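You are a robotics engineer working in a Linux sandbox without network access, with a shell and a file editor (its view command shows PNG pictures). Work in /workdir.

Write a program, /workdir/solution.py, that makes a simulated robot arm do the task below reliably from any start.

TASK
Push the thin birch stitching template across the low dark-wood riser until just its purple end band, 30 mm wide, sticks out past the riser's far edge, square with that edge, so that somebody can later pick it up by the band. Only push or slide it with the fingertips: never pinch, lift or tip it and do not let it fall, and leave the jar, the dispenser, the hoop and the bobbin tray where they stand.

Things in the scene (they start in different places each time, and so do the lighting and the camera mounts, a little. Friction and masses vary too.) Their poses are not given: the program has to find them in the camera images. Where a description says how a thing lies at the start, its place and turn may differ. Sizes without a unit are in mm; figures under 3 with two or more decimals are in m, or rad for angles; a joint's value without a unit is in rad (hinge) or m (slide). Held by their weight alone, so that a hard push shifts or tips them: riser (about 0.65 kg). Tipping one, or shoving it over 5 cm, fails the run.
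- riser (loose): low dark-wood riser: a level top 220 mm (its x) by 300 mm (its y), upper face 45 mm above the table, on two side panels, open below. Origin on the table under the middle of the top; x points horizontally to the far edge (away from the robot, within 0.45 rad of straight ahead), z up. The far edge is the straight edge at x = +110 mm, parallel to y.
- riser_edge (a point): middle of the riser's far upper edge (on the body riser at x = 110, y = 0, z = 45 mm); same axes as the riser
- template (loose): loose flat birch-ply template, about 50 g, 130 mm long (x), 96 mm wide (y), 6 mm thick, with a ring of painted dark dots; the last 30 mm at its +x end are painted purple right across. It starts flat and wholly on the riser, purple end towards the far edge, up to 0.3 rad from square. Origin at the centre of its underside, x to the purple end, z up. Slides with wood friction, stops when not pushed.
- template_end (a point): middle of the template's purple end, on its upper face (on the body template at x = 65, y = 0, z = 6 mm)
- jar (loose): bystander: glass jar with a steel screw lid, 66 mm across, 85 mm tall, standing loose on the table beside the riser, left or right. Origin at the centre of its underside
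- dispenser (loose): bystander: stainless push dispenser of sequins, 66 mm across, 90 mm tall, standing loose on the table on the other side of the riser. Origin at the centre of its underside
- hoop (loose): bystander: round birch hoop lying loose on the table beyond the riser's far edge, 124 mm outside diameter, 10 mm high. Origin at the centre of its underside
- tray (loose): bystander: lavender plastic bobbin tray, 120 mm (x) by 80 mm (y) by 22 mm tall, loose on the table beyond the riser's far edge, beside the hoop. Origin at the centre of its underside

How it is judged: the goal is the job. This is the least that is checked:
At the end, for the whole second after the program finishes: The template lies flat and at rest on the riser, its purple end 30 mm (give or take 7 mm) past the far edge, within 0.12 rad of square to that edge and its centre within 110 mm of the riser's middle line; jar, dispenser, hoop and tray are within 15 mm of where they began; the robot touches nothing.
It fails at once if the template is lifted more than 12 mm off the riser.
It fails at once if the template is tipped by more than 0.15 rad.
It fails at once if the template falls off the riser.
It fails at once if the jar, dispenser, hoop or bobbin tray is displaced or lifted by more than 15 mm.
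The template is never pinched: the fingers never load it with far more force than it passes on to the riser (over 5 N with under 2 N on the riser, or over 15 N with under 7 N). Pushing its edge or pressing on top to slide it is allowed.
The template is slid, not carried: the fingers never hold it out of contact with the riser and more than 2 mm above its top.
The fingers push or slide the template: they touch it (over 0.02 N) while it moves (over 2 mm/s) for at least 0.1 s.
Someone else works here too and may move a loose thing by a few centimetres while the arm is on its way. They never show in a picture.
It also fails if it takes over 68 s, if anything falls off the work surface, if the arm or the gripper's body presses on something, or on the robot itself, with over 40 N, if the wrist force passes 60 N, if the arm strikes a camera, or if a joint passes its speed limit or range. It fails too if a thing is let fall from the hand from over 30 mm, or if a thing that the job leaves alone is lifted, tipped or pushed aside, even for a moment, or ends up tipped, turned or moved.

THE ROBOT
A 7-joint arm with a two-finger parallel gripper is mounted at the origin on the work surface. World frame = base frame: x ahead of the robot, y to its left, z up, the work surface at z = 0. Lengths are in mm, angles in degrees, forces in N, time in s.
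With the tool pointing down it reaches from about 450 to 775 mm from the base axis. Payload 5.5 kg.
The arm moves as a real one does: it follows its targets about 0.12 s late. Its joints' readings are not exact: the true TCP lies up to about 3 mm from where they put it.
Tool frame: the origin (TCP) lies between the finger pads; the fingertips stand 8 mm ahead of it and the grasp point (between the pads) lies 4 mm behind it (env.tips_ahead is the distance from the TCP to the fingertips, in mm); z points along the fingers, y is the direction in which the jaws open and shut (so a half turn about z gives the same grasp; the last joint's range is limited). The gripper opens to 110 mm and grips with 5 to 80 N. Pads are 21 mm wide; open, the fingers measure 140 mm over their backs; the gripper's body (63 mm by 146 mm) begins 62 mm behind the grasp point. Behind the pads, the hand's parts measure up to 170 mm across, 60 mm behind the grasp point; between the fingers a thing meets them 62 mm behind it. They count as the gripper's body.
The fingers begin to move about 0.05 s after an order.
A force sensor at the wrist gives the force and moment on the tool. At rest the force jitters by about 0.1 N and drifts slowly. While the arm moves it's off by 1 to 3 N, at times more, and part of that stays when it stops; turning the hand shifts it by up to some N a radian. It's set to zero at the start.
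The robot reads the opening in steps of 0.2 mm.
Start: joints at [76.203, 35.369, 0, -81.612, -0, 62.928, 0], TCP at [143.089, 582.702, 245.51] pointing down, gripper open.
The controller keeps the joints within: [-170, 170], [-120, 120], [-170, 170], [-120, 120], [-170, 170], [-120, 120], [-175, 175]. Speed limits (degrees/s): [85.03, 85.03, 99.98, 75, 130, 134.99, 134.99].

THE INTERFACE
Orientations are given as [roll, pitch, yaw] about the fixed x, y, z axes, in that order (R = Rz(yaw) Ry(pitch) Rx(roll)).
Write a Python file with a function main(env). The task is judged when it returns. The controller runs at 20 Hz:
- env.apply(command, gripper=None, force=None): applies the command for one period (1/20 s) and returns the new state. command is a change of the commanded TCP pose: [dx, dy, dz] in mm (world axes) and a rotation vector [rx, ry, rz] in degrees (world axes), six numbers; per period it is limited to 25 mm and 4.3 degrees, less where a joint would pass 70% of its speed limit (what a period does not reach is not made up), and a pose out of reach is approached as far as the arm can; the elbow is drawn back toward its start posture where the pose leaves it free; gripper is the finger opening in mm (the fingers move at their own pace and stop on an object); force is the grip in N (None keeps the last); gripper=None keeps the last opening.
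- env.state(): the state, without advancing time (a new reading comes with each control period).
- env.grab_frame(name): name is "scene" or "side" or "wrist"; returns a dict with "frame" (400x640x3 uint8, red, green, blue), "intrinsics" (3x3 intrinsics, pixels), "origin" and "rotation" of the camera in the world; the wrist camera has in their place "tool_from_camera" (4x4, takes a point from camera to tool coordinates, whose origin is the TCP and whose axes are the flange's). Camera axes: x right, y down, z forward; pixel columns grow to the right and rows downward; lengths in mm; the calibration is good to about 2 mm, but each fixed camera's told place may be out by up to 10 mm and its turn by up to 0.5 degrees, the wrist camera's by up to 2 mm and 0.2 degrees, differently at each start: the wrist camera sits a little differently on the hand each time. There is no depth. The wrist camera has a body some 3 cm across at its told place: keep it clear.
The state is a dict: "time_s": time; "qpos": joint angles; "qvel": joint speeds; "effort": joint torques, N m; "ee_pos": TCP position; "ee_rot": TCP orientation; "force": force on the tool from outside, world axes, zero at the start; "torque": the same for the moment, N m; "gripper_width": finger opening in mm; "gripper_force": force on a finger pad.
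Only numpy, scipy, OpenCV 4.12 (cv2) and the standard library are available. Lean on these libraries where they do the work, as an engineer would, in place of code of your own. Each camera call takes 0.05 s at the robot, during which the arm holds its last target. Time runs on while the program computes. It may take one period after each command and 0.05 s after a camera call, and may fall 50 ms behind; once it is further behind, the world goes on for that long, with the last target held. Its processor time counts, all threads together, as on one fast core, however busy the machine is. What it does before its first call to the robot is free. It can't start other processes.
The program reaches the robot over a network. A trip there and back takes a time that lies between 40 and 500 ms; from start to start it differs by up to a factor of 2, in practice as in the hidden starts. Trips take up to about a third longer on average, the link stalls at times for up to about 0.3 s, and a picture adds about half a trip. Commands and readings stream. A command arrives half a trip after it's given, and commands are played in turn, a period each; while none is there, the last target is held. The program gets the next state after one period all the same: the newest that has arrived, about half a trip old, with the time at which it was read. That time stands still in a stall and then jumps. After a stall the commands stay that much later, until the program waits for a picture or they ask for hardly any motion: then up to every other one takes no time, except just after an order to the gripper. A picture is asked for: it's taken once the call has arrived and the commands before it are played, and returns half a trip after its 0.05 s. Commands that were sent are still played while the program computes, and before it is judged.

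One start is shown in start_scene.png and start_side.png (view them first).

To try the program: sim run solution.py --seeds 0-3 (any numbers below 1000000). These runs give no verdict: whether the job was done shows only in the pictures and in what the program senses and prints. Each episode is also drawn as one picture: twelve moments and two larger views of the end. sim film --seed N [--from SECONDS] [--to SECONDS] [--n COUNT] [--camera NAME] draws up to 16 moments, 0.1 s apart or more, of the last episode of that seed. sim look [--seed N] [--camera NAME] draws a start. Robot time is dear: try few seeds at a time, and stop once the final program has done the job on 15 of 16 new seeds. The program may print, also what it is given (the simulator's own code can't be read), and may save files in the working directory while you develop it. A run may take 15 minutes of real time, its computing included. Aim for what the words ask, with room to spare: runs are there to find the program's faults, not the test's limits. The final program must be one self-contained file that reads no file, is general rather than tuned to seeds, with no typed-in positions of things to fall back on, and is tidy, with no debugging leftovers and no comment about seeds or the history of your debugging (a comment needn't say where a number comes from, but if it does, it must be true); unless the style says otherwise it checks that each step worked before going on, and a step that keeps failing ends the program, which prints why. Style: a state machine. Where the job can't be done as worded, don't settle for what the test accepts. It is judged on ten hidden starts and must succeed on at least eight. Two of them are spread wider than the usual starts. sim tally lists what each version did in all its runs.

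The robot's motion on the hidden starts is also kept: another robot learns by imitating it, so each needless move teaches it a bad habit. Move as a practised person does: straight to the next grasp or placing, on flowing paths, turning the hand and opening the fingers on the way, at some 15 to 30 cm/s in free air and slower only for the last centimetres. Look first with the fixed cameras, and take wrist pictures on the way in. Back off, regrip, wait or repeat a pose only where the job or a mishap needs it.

View /workdir/start_scene.png

View /workdir/start_side.png

```bash
cd /workdir; ls -la; sim --help; sim run --help; sim look --help; sim film --help; nproc; python3 -V
```

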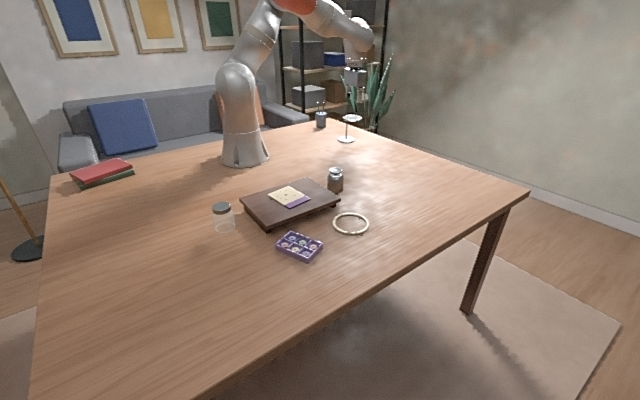

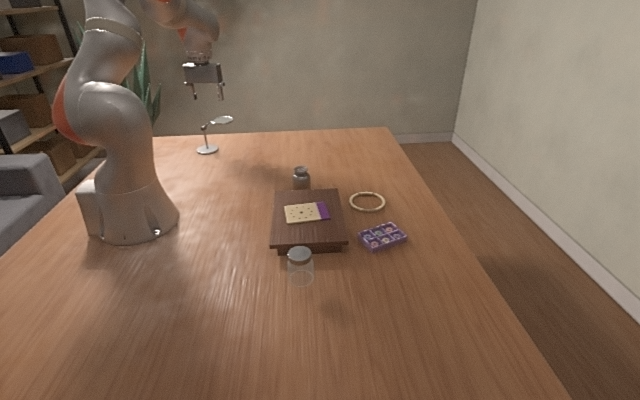

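```text
total 676
drwxr-xr-x  3 agent agent   4096 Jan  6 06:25 .
drwxr-xr-x 23 root  root    4096 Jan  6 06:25 ..
drwxr-xr-x  2 agent agent   4096 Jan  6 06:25 pics
-rw-r--r--  1 agent agent 344263 Jan  1  1970 start_scene.png
-rw-r--r--  1 agent agent 327974 Jan  1  1970 start_side.png
usage: sim [-h] {run,look,film,tally} ...

positional arguments:
  {run,look,film,tally}

options:
  -h, --help            show this help message and exit
usage: sim run [-h] [--seeds SEEDS] [--film] program

positional arguments:
  program

options:
  -h, --help     show this help message and exit
  --seeds SEEDS
  --film
usage: sim look [-h] [--seed SEED] [--camera CAMERA]

options:
  -h, --help       show this help message and exit
  --seed SEED
  --camera CAMERA
usage: sim film [-h] [--seed SEED] [--from START] [--to STOP] [--n N]
                [--camera CAMERA]

options:
  -h, --help       show this help message and exit
  --seed SEED
  --from START
  --to STOP
  --n N
  --camera CAMERA
4
Python 3.13.15
```

```bash
cd /workdir; mkdir -p data; cat > probe.py <<'E'
import numpy as np, pickle, time, os
def main(env):
    s=env.state(); print(s, env.tips_ahead)
    print([a for a in dir(env) if not a.startswith('_')])
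    out={}
    for n in ("scene","side","wrist"):
        f=env.grab_frame(n); out[n]=f
        print(n,{k:np.round(v,3).tolist() for k,v in f.items() if k!='frame'}, env.state()['time_s'])
    out['state']=env.state()
    i=len(os.listdir('data'))
    pickle.dump(out,open(f'data/start_{int(time.time()*1000)%10**8}_{os.getpid()}.pkl','wb'))
E
time sim run probe.py --seeds 0-1; ls data pics; sim look --seed 2 --camera wrist; sim tally
```

```text
seed 0: ran (3.35 s)
  peaks (forces smoothed over 0.04 s; joint_speed as a share of its limit): {'wrist_N': 0.03, 'joint_speed': 0.0}
  printed:
    {'time_s': 0.0, 'qpos': array([ 7.62030929e+01,  3.53685328e+01,  5.59717146e-04, -8.16119692e+01,
           -4.37358103e-06,  6.29272267e+01,  5.61443621e-04]), 'qvel': array([-0.03967162, -0.02686941, -0.02924387, -0.01313079,  0.02249506,
            0.06048216,  0.00860359]), 'effort': array([-2.43025168e-02, -6.02300327e+01, -5.04157443e-01,  2.46724145e+01,
           -6.40292832e-01,  1.50041958e-02,  2.33563131e-02]), 'ee_pos': array([143.08768324, 582.70715624, 245.51269692]), 'ee_rot': array([ 1.79999679e+02,  9.22713649e-02, -1.03797011e+02]), 'force': array([0., 0., 0.]), 'torque': array([-0.00292537, -0.00189223, -0.00440021]), 'gripper_force': 0.0, 'gripper_width': 110.594} 8.0
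    ['Unreachable', 'apply', 'grab_frame', 'state', 'tips_ahead']
    scene {'intrinsics': [[303.003, 0.0, 316.708], [0.0, 303.003, 199.521], [0.0, 0.0, 1.0]], 'origin': [1350.538, -522.072, 609.206], 'rotation': [-120.733, -0.264, 55.702]} 0.4833
    side {'intrinsics': [[353.773, 0.0, 319.146], [0.0, 353.773, 197.662], [0.0, 0.0, 1.0]], 'origin': [549.985, -1011.447, 608.773], 'rotation': [-118.755, -0.318, -2.935]} 1.125
    wrist {'intrinsics': [[395.307, 0.0, 318.375], [0.0, 395.307, 201.402], [0.0, 0.0, 1.0]], 'tool_from_camera': [[-0.001, 0.948, 0.319, -83.108], [-1.0, -0.001, -0.0, 24.685], [0.0, -0.319, 0.948, -131.101], [0.0, 0.0, 0.0, 1.0]]} 1.85
seed 1: ran (3.14 s)
  peaks (forces smoothed over 0.04 s; joint_speed as a share of its limit): {'wrist_N': 0.03, 'joint_speed': 0.0}
  printed:
    {'time_s': 0.0, 'qpos': array([ 7.62034493e+01,  3.53688594e+01,  6.26966877e-05, -8.16123240e+01,
            9.63028089e-05,  6.29281693e+01, -1.42991402e-04]), 'qvel': array([-0.03361355, -0.01148407,  0.04979552,  0.0227085 ,  0.02769535,
            0.02903601,  0.02047247]), 'effort': array([-2.08982980e-02, -6.02047021e+01, -4.91980090e-01,  2.47025677e+01,
           -6.17728635e-01,  2.47329290e-02,  2.29597037e-02]), 'ee_pos': array([143.08640891, 582.69921627, 245.50705949]), 'ee_rot': array([ 1.79999878e+02,  9.06473244e-02, -1.03796400e+02]), 'force': array([0., 0., 0.]), 'torque': array([ 0.00434218, -0.0099347 ,  0.00293928]), 'gripper_force': 0.0, 'gripper_width': 110.594} 8.0
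    ['Unreachable', 'apply', 'grab_frame', 'state', 'tips_ahead']
    scene {'intrinsics': [[303.003, 0.0, 316.708], [0.0, 303.003, 199.521], [0.0, 0.0, 1.0]], 'origin': [1355.062, -542.317, 567.0], 'rotation': [-118.885, -0.594, 54.585]} 0.4167
    side {'intrinsics': [[353.773, 0.0, 319.146], [0.0, 353.773, 197.662], [0.0, 0.0, 1.0]], 'origin': [549.663, -997.534, 623.672], 'rotation': [-119.692, 1.474, -4.001]} 0.9167
    wrist {'intrinsics': [[395.307, 0.0, 318.375], [0.0, 395.307, 201.402], [0.0, 0.0, 1.0]], 'tool_from_camera': [[-0.001, 0.948, 0.319, -83.108], [-1.0, -0.001, -0.0, 24.681], [0.0, -0.319, 0.948, -131.101], [0.0, 0.0, 0.0, 1.0]]} 1.65
2 run
data:
start_16768683_869.pkl
start_16769173_868.pkl

pics:
picture: /workdir/pics/look_1.png
version 1, probe.py: 2 runs, on seeds 0-1; peak wrist force 0 N, highest fall 0 mm, largest shift of a thing to be left alone 0 mm
The program as it stands hasn't run.

real	0m10.107s
user	0m0.074s
sys	0m0.008s
```

```bash
cd /workdir; for s in 2 3 4 5 6 7 8 9 10 11 12 13; do for c in scene side; do p=$(sim look --seed $s --camera $c | sed 's/picture: //'); cp $p data/look_${s}_$c.png; done; done; ls pics; python3 -c "
import cv2,numpy as np
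print(cv2.imread('data/look_2_scene.png').shape)
for c,(x,y) in (('scene',(170,130)),('side',(190,130))):
  t=[cv2.resize(cv2.imread(f'data/look_{s}_{c}.png')[y:y+180,x:x+260],None,fx=2,fy=2,interpolation=cv2.INTER_CUBIC) for s in range(2,14)]
  cv2.imwrite(f'm_{c}.png',np.vstack([np.hstack(t[i:i+3]) for i in range(0,12,3)]))
"
```

View /workdir/m_scene.png

View /workdir/m_side.png

View /workdir/pics/look_1.png

```text
look_1.png
look_10.png
look_11.png
look_12.png
look_13.png
look_14.png
look_15.png
look_16.png
look_17.png
look_18.png
look_19.png
look_2.png
look_20.png
look_21.png
look_22.png
look_23.png
look_24.png
look_25.png
look_3.png
look_4.png
look_5.png
look_6.png
look_7.png
look_8.png
look_9.png
(400, 640, 3)
```

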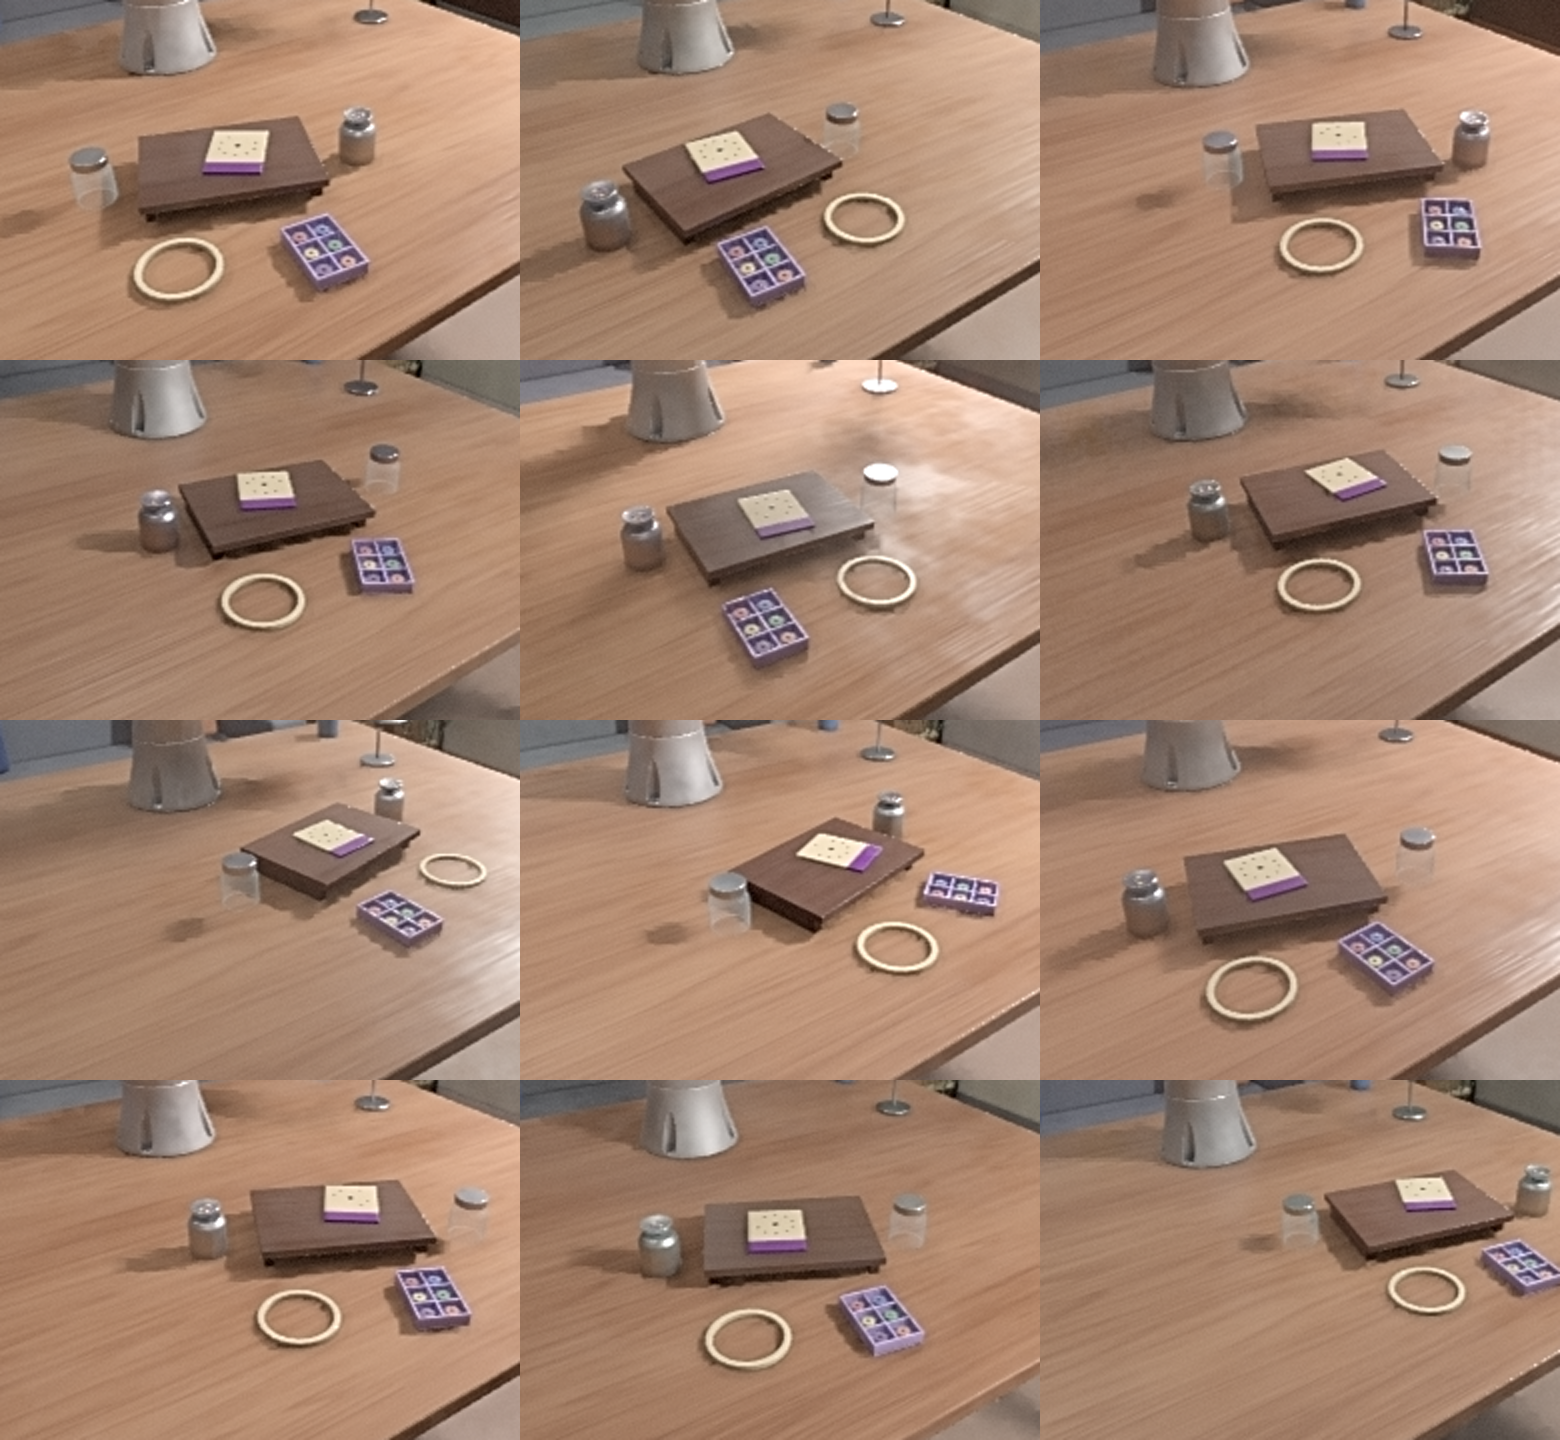

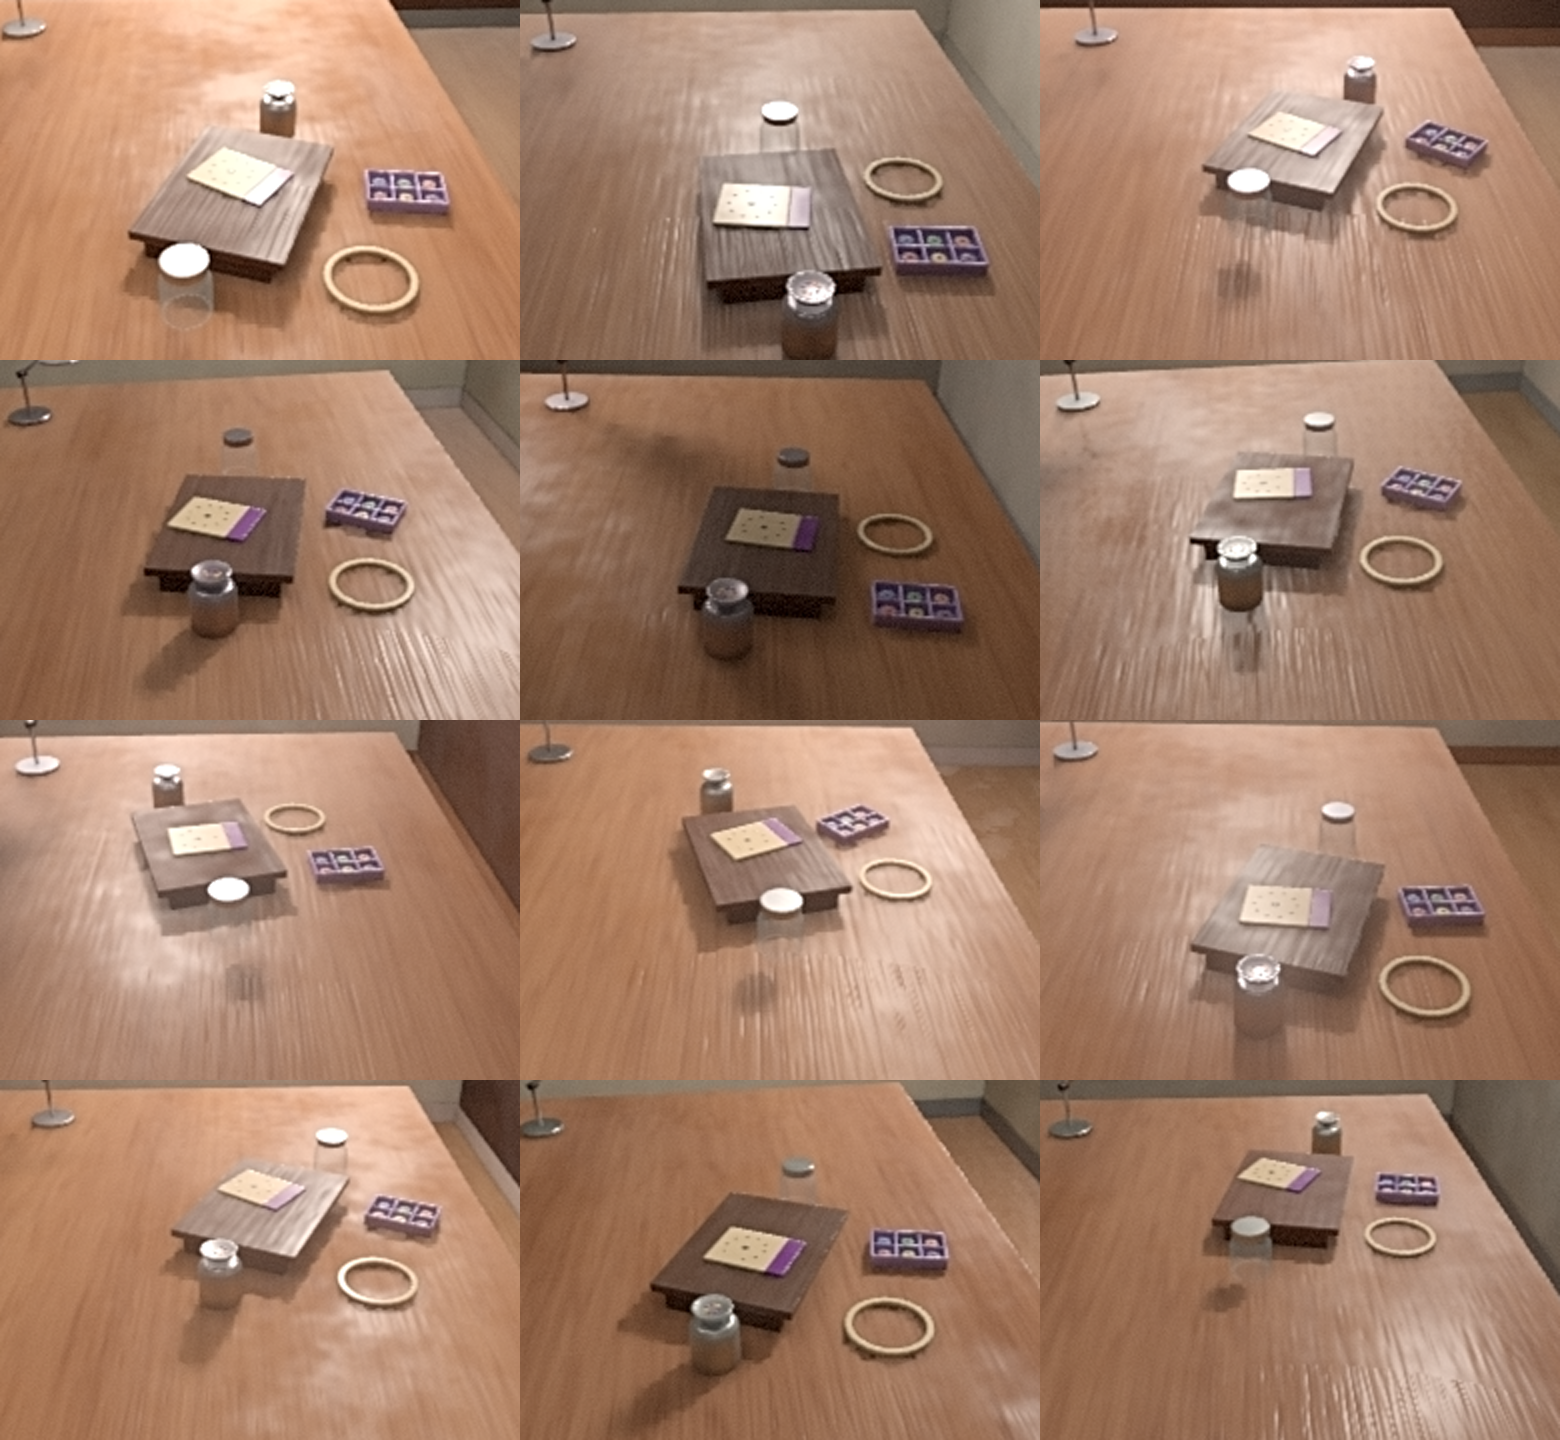

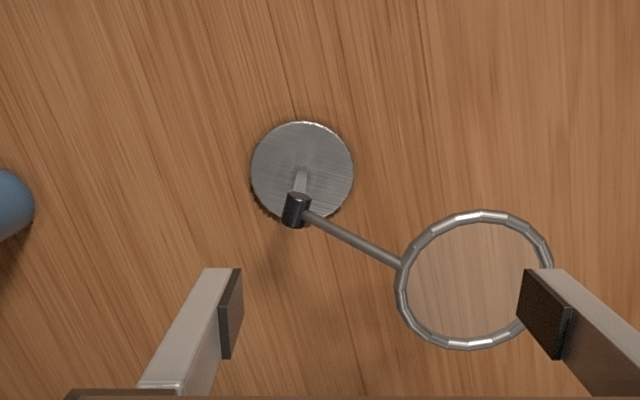

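```bash
cd /workdir; cat > vis.py <<'E'
import numpy as np, cv2
from scipy.spatial.transform import Rotation as Rot
class View:
    def __init__(s,img,K,R,o): s.img=img; s.K=np.asarray(K); s.R=R; s.o=np.asarray(o,float)
    def project(s,P):
        c=(np.asarray(P)-s.o)@s.R; u=c@s.K.T; return u[...,:2]/u[...,2:]
    def plan(s,img,z,origin,yaw,step,size):
        c,n=np.cos(yaw),np.sin(yaw)
        A=np.array([[c*step,-n*step,origin[0]],[n*step,c*step,origin[1]],[0,0,z]]); A[:,2]-=s.o
        return cv2.warpPerspective(img,s.K@s.R.T@A,size,flags=cv2.INTER_LINEAR|cv2.WARP_INVERSE_MAP)
def fixed(f): return View(f['frame'],f['intrinsics'],Rot.from_euler('xyz',f['rotation'],degrees=True).as_matrix(),f['origin'])
def rot2(a): return np.array([[np.cos(a),-np.sin(a)],[np.sin(a),np.cos(a)]])
def coarse(v):
    im=v.img.astype(np.float32); f=np.dstack([im[...,1],im[...,1]-im[...,2]])
    st=4.; m=12
    xs=np.arange(-65-m+st/2,65+m,st); ys=np.arange(-48-m+st/2,48+m,st); X,Y=np.meshgrid(xs,ys)
    ins=(abs(X)<65)&(abs(Y)<48); birch=(ins&(X<35)).astype(np.float32); band=(ins&(X>=35)).astype(np.float32)
    best=(-9,)
    for a in np.arange(-1,1.01,.08):
        o=np.array([600,0])-rot2(a)@[400,400]
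        p=v.plan(f,51,o,a,st,(200,200))
        sc=(cv2.matchTemplate(p[...,0].copy(),birch,cv2.TM_CCOEFF_NORMED)+cv2.matchTemplate(p[...,1].copy(),birch-2*band,cv2.TM_CCOEFF_NORMED))/2
        _,mx,_,l=cv2.minMaxLoc(sc)
        if mx>best[0]: best=(mx,*(o+rot2(a)@(np.array(l)*st-[xs[0],ys[0]])),a)
    return best
E
python3 -c "
from vis import *; import pickle,glob,time
D=[pickle.load(open(f,'rb')) for f in sorted(glob.glob('data/start*'))]
for d in D: print([np.round(coarse(fixed(d[c])),2) for c in ('scene','side')])
for s in range(2,14):
  r=[]
  for c in ('scene','side'):
    f=dict(D[0][c]); f['frame']=cv2.imread(f'data/look_{s}_{c}.png')[...,::-1].copy(); t=time.time(); r.append(np.round(coarse(fixed(f)),2).tolist())
  print(s,r,time.time()-t)
"
```

```text
[array([ 9.0000e-01,  4.9116e+02, -8.9100e+00,  3.6000e-01]), array([ 9.3000e-01,  4.8508e+02, -1.5470e+01,  3.6000e-01])]
[array([ 8.7000e-01,  5.9733e+02, -3.4610e+01, -2.8000e-01]), array([ 9.0000e-01,  6.1434e+02, -4.7830e+01, -2.8000e-01])]
2 [[0.85, 574.33, -100.13, -0.68], [0.69, 572.41, -108.87, -0.68]] 0.13916659355163574
3 [[0.87, 552.77, -149.42, -0.12], [0.73, 573.83, -184.48, -0.2]] 0.13923048973083496
4 [[0.89, 601.52, 11.08, -0.6], [0.76, 604.32, 19.66, -0.68]] 0.1450977325439453
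5 [[0.87, 534.16, -15.42, -0.44], [0.92, 535.0, -51.19, -0.44]] 0.1410057544708252
6 [[0.87, 592.16, -73.92, -0.2], [0.92, 589.54, -90.64, -0.28]] 0.13734722137451172
7 [[0.85, 537.85, 72.54, -0.04], [0.9, 565.35, 59.43, -0.04]] 0.14540600776672363
8 [[0.89, 563.02, 116.99, 0.2], [0.89, 520.72, 81.09, 0.12]] 0.1427617073059082
9 [[0.91, 594.61, 63.75, 0.52], [0.88, 571.41, 77.17, 0.44]] 0.1254444122314453
10 [[0.85, 564.55, -118.61, -0.12], [0.87, 579.44, -136.64, -0.2]] 0.12153458595275879
11 [[0.84, 601.15, 130.24, -0.68], [0.82, 617.9, 106.42, -0.68]] 0.12265348434448242
12 [[0.88, 587.17, -68.7, -0.52], [0.92, 564.59, -91.65, -0.44]] 0.14313936233520508
13 [[0.87, 604.77, 211.6, -0.52], [0.88, 581.18, 165.54, -0.6]] 0.13712143898010254
```

```bash
cd /workdir; cat vis.py > probe.py; cat >> probe.py <<'E'
import pickle,os,time
def down(yaw,lean=0): return Rot.from_euler('z',yaw)*Rot.from_euler('y',lean)*Rot.from_euler('y',np.pi)
def main(env):
    log=[];pics=[]
    s=env.state(); P=[s['ee_pos'].copy(),Rot.from_euler('xyz',s['ee_rot'],degrees=True)]
    def snap(n):
        t=env.state()['time_s']; f=env.grab_frame(n); s=env.state(); pics.append((n,f,s,P[0].copy(),P[1].as_matrix()))
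        print(n,round(t,2),round(s['time_s'],2),np.round(s['ee_pos']-P[0],2),np.round(s['qvel'],1),np.round(s['force'],1),s['gripper_width']); return f
    def go(p,R,T,g=None,polar=False):
        p0,R0=P; rv=(R*R0.inv()).as_rotvec(); n=int(T*20)
        for i in range(1,n+1):
            u=i/n; u=u**3*(10-15*u+6*u*u); q=p0+(p-p0)*u
            if polar: q[:2]*=(np.hypot(*p0[:2])*(1-u)+u*np.hypot(*p[:2]))/np.hypot(*q[:2])
            r=Rot.from_rotvec(rv*u)*R0
            st=env.apply(np.r_[q-P[0],(r*P[1].inv()).as_rotvec(degrees=True)],gripper=g); P[:]=q,r; log.append((q,st))
    a=coarse(fixed(snap('scene'))); b=coarse(fixed(snap('side'))); snap('wrist')
    c=(np.array(a[1:])+b[1:])/2; print(c)
    d=np.array([np.cos(c[2]),np.sin(c[2])])
    go(np.r_[c[:2]-30*d,210],down(c[2]),4,56,True); snap('wrist');snap('wrist')
    print('again',np.round(np.array(coarse(fixed(snap('scene'))))-a,1))
    lean=.12 if np.hypot(*(c[:2]-85*d))<440 else 0
    go(np.r_[c[:2]-85*d,90],down(c[2],lean),1.3); snap('wrist');snap('wrist')
    go(np.r_[c[:2]+40*d,170],down(c[2]),1.3); snap('wrist')
    pickle.dump((pics,log),open(f'data/p_{int(c[0])}_{int(c[1])}.pkl','wb'))
E
sim run probe.py --seeds 0,3,6,10 || sim run probe.py --seeds 0-3; ls data
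```

```text
seed 0: ran (14.14 s)
  peaks (forces smoothed over 0.04 s; joint_speed as a share of its limit): {'wrist_N': 2.31, 'joint_speed': 0.49}
  printed:
    scene 0.0 0.48 [ 0.   -0.01 -0.  ] [ 0.  -0.   0.   0.1  0.   0.1 -0. ] [ 0.1 -0.2 -0.2] 110.594
    side 0.48 1.12 [ 0.   -0.01 -0.  ] [-0.   0.  -0.  -0.  -0.  -0.  -0.1] [-0.1 -0.  -0. ] 110.594
    wrist 1.12 1.85 [-0. -0. -0.] [-0.  0.  0.  0. -0.  0.  0.] [ 0.2  0.4 -0.1] 110.594
    [ 6.05836428e+02 -4.12181527e+01 -2.80000000e-01]
    wrist 5.81 6.58 [-0.   -0.05  0.  ] [-0.1  0.   0.3  0.  -0.1 -0.   0.1] [ 3.4 -4.7  0.2] 55.902
    wrist 6.58 7.23 [0. 0. 0.] [-0.  0.  0.  0.  0.  0. -0.] [ 3.4 -4.7  0. ] 55.902
    scene 7.23 7.88 [ 0.   -0.01 -0.  ] [ 0.  -0.   0.  -0.  -0.  -0.1 -0. ] [ 3.3 -5.1  0. ] 55.902
    again [0. 0. 0. 0.]
    wrist 9.18 9.88 [ 0.01 -0.06  0.02] [-0.   0.   0.2 -0.  -0.1 -0.1  0.1] [ 3.3 -5.2 -0.1] 55.902
    wrist 9.88 10.6 [ 0.   -0.   -0.01] [ 0. -0.  0.  0. -0. -0. -0.] [ 3.5 -5.1  0.5] 55.902
    wrist 11.87 12.62 [-0.01 -0.04 -0.01] [-0.  -0.   0.1  0.1 -0.1  0.1  0. ] [ 3.3 -4.8 -0. ] 55.902
seed 3: ran (14.1 s)
  peaks (forces smoothed over 0.04 s; joint_speed as a share of its limit): {'wrist_N': 5.42, 'joint_speed': 0.51}
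  printed:
    scene 0.0 0.47 [ 0. -0. -0.] [ 0.  -0.  -0.   0.   0.1 -0.  -0. ] [ 0.1  0.1 -0. ] 110.594
    side 0.47 1.07 [ 0.01 -0.01 -0.01] [ 0.  0. -0. -0. -0. -0.  0.] [-0.   0.1 -0. ] 110.594
    wrist 1.07 1.82 [ 0. -0.  0.] [-0. -0.  0. -0.  0.  0. -0.] [-0.1  0.1 -0.1] 110.594
    [ 5.65545290e+02 -1.77149296e+02 -1.20000000e-01]
    wrist 5.82 6.53 [-17.06  32.64   1.09] [-0.2 -0.   0.4  0.  -0.2 -0.   0.2] [-0.1 -1.1  0.1] 55.902
    wrist 6.53 7.2 [-17.05  32.71   1.08] [ 0.  0. -0. -0. -0. -0.  0.] [ 0.1 -0.9 -0. ] 55.902
    scene 7.2 7.88 [-17.05  32.71   1.08] [-0.  0. -0. -0. -0. -0. -0.] [ 0.1 -1.2  0.2] 55.902
    again [0. 0. 0. 0.]
    wrist 9.12 9.95 [-17.05  32.7    1.1 ] [-0.  -0.1  0.1 -0.1 -0.1 -0.   0. ] [ 0.1 -1.3  0. ] 55.902
    wrist 9.95 10.6 [-17.05  32.71   1.09] [ 0. -0. -0. -0. -0. -0.  0.] [ 0.1 -1.  -0. ] 55.902
    wrist 11.88 12.57 [-17.1   32.66   1.06] [-0.1  0.   0.2  0.1 -0.1  0.1  0.1] [ 0.  -1.2 -0.1] 55.902
seed 6: ran (13.69 s)
  peaks (forces smoothed over 0.04 s; joint_speed as a share of its limit): {'wrist_N': 2.43, 'joint_speed': 0.48}
  printed:
    scene 0.0 0.41 [-0.  0. -0.] [ 0.  0. -0. -0.  0.  0. -0.] [-0.  -0.1  0. ] 110.594
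    side 0.41 0.95 [-0.01  0.    0.  ] [-0.   0.   0.   0.  -0.   0.1  0. ] [ 0. -0. -0.] 110.594
    wrist 0.95 1.69 [-0.01  0.    0.  ] [ 0. -0. -0. -0. -0. -0. -0.] [-0.2 -0.   0. ] 110.594
    [ 5.80424697e+02 -6.13335757e+01 -2.00000000e-01]
    wrist 5.67 6.34 [-0.01 -0.07  0.  ] [-0.2  0.   0.4  0.1 -0.2  0.   0.2] [ 1.2 -2.8  0.3] 55.902
    wrist 6.34 7.04 [-0.  0.  0.] [ 0. -0. -0.  0. -0. -0.  0.] [ 1.3 -3.  -0.1] 55.902
    scene 7.04 7.6 [-0.01 -0.   -0.  ] [ 0.   0.   0.  -0.  -0.  -0.   0.1] [ 1.3 -2.9 -0. ] 55.902
    again [-0.  0.  0.  0.]
    wrist 8.93 9.54 [-0.01 -0.05  0.03] [-0.1  0.1  0.3 -0.  -0.1 -0.1  0.1] [ 1.3 -3.2 -0.1] 55.902
    wrist 9.54 10.18 [0.   0.01 0.  ] [-0.  0.  0.  0.  0.  0. -0.] [ 1.3 -3.1  0.1] 55.902
    wrist 11.48 12.2 [-0.02 -0.03 -0.01] [-0.1  0.   0.1  0.1 -0.   0.1  0. ] [ 1.1 -3.   0. ] 55.902
seed 10: ran (14.33 s)
  peaks (forces smoothed over 0.04 s; joint_speed as a share of its limit): {'wrist_N': 6.03, 'joint_speed': 0.5}
  printed:
    scene 0.0 0.44 [ 0.   -0.01 -0.  ] [ 0.   0.   0.   0.   0.   0.1 -0. ] [-0.   0.  -0.1] 110.594
    side 0.44 1.19 [ 0.   -0.    0.01] [ 0.  0.  0.  0. -0.  0. -0.] [ 0.  0. -0.] 110.594
    wrist 1.19 1.89 [ 0.01 -0.01 -0.  ] [ 0. -0.  0. -0. -0.  0.  0.] [ 0.1 -0.1  0.3] 110.594
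    [ 5.88303315e+02 -1.05357428e+02 -1.20000000e-01]
    wrist 5.91 6.76 [-1.6   2.57  0.11] [-0.2 -0.   0.4  0.  -0.3 -0.   0.2] [1.3 0.8 0.3] 55.902
    wrist 6.76 7.46 [-1.6   2.63  0.1 ] [ 0.  -0.1 -0.  -0.1  0.  -0.1  0. ] [1.3 0.9 0.1] 55.902
    scene 7.46 8.06 [-1.6   2.62  0.11] [ 0.  0. -0. -0. -0.  0. -0.] [1.  0.8 0.2] 55.902
    again [-0.  0.  0.  0.]
    wrist 9.34 10.07 [-1.6   2.6   0.12] [-0.1 -0.   0.2 -0.  -0.1 -0.1  0.1] [1.1 0.9 0.3] 55.902
    wrist 10.07 10.72 [-1.6   2.62  0.1 ] [ 0.  0. -0. -0.  0.  0.  0.] [1.1 1.1 0.1] 55.902
    wrist 12.02 12.85 [-1.61  2.59  0.09] [-0.   0.   0.1  0.1 -0.1  0.2  0.1] [1.4 0.8 0.2] 55.902
seed 0 drawn, picture: /workdir/pics/film_6_0.png
seed 3 drawn, picture: /workdir/pics/film_6_3.png
seed 6 drawn, picture: /workdir/pics/film_6_6.png
seed 10 drawn, picture: /workdir/pics/film_6_10.png
4 run
look_10_scene.png
look_10_side.png
look_11_scene.png
look_11_side.png
look_12_scene.png
look_12_side.png
look_13_scene.png
look_13_side.png
look_2_scene.png
look_2_side.png
look_3_scene.png
look_3_side.png
look_4_scene.png
look_4_side.png
look_5_scene.png
look_5_side.png
look_6_scene.png
look_6_side.png
look_7_scene.png
look_7_side.png
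look_8_scene.png
look_8_side.png
look_9_scene.png
look_9_side.png
p_565_-177.pkl
p_580_-61.pkl
p_588_-105.pkl
p_605_-41.pkl
start_16768683_869.pkl
start_16769173_868.pkl
```

```bash
cd /workdir; python3 -c "
import pickle,glob,cv2,numpy as np
rows=[]
for f in sorted(glob.glob('data/p_*')):
  p,l=pickle.load(open(f,'rb')); rows.append(np.hstack([p[i][1]['frame'][...,::-1] for i in (3,6,8)]))
cv2.imwrite('m.png',np.vstack(rows))
"
```

View /workdir/m.png

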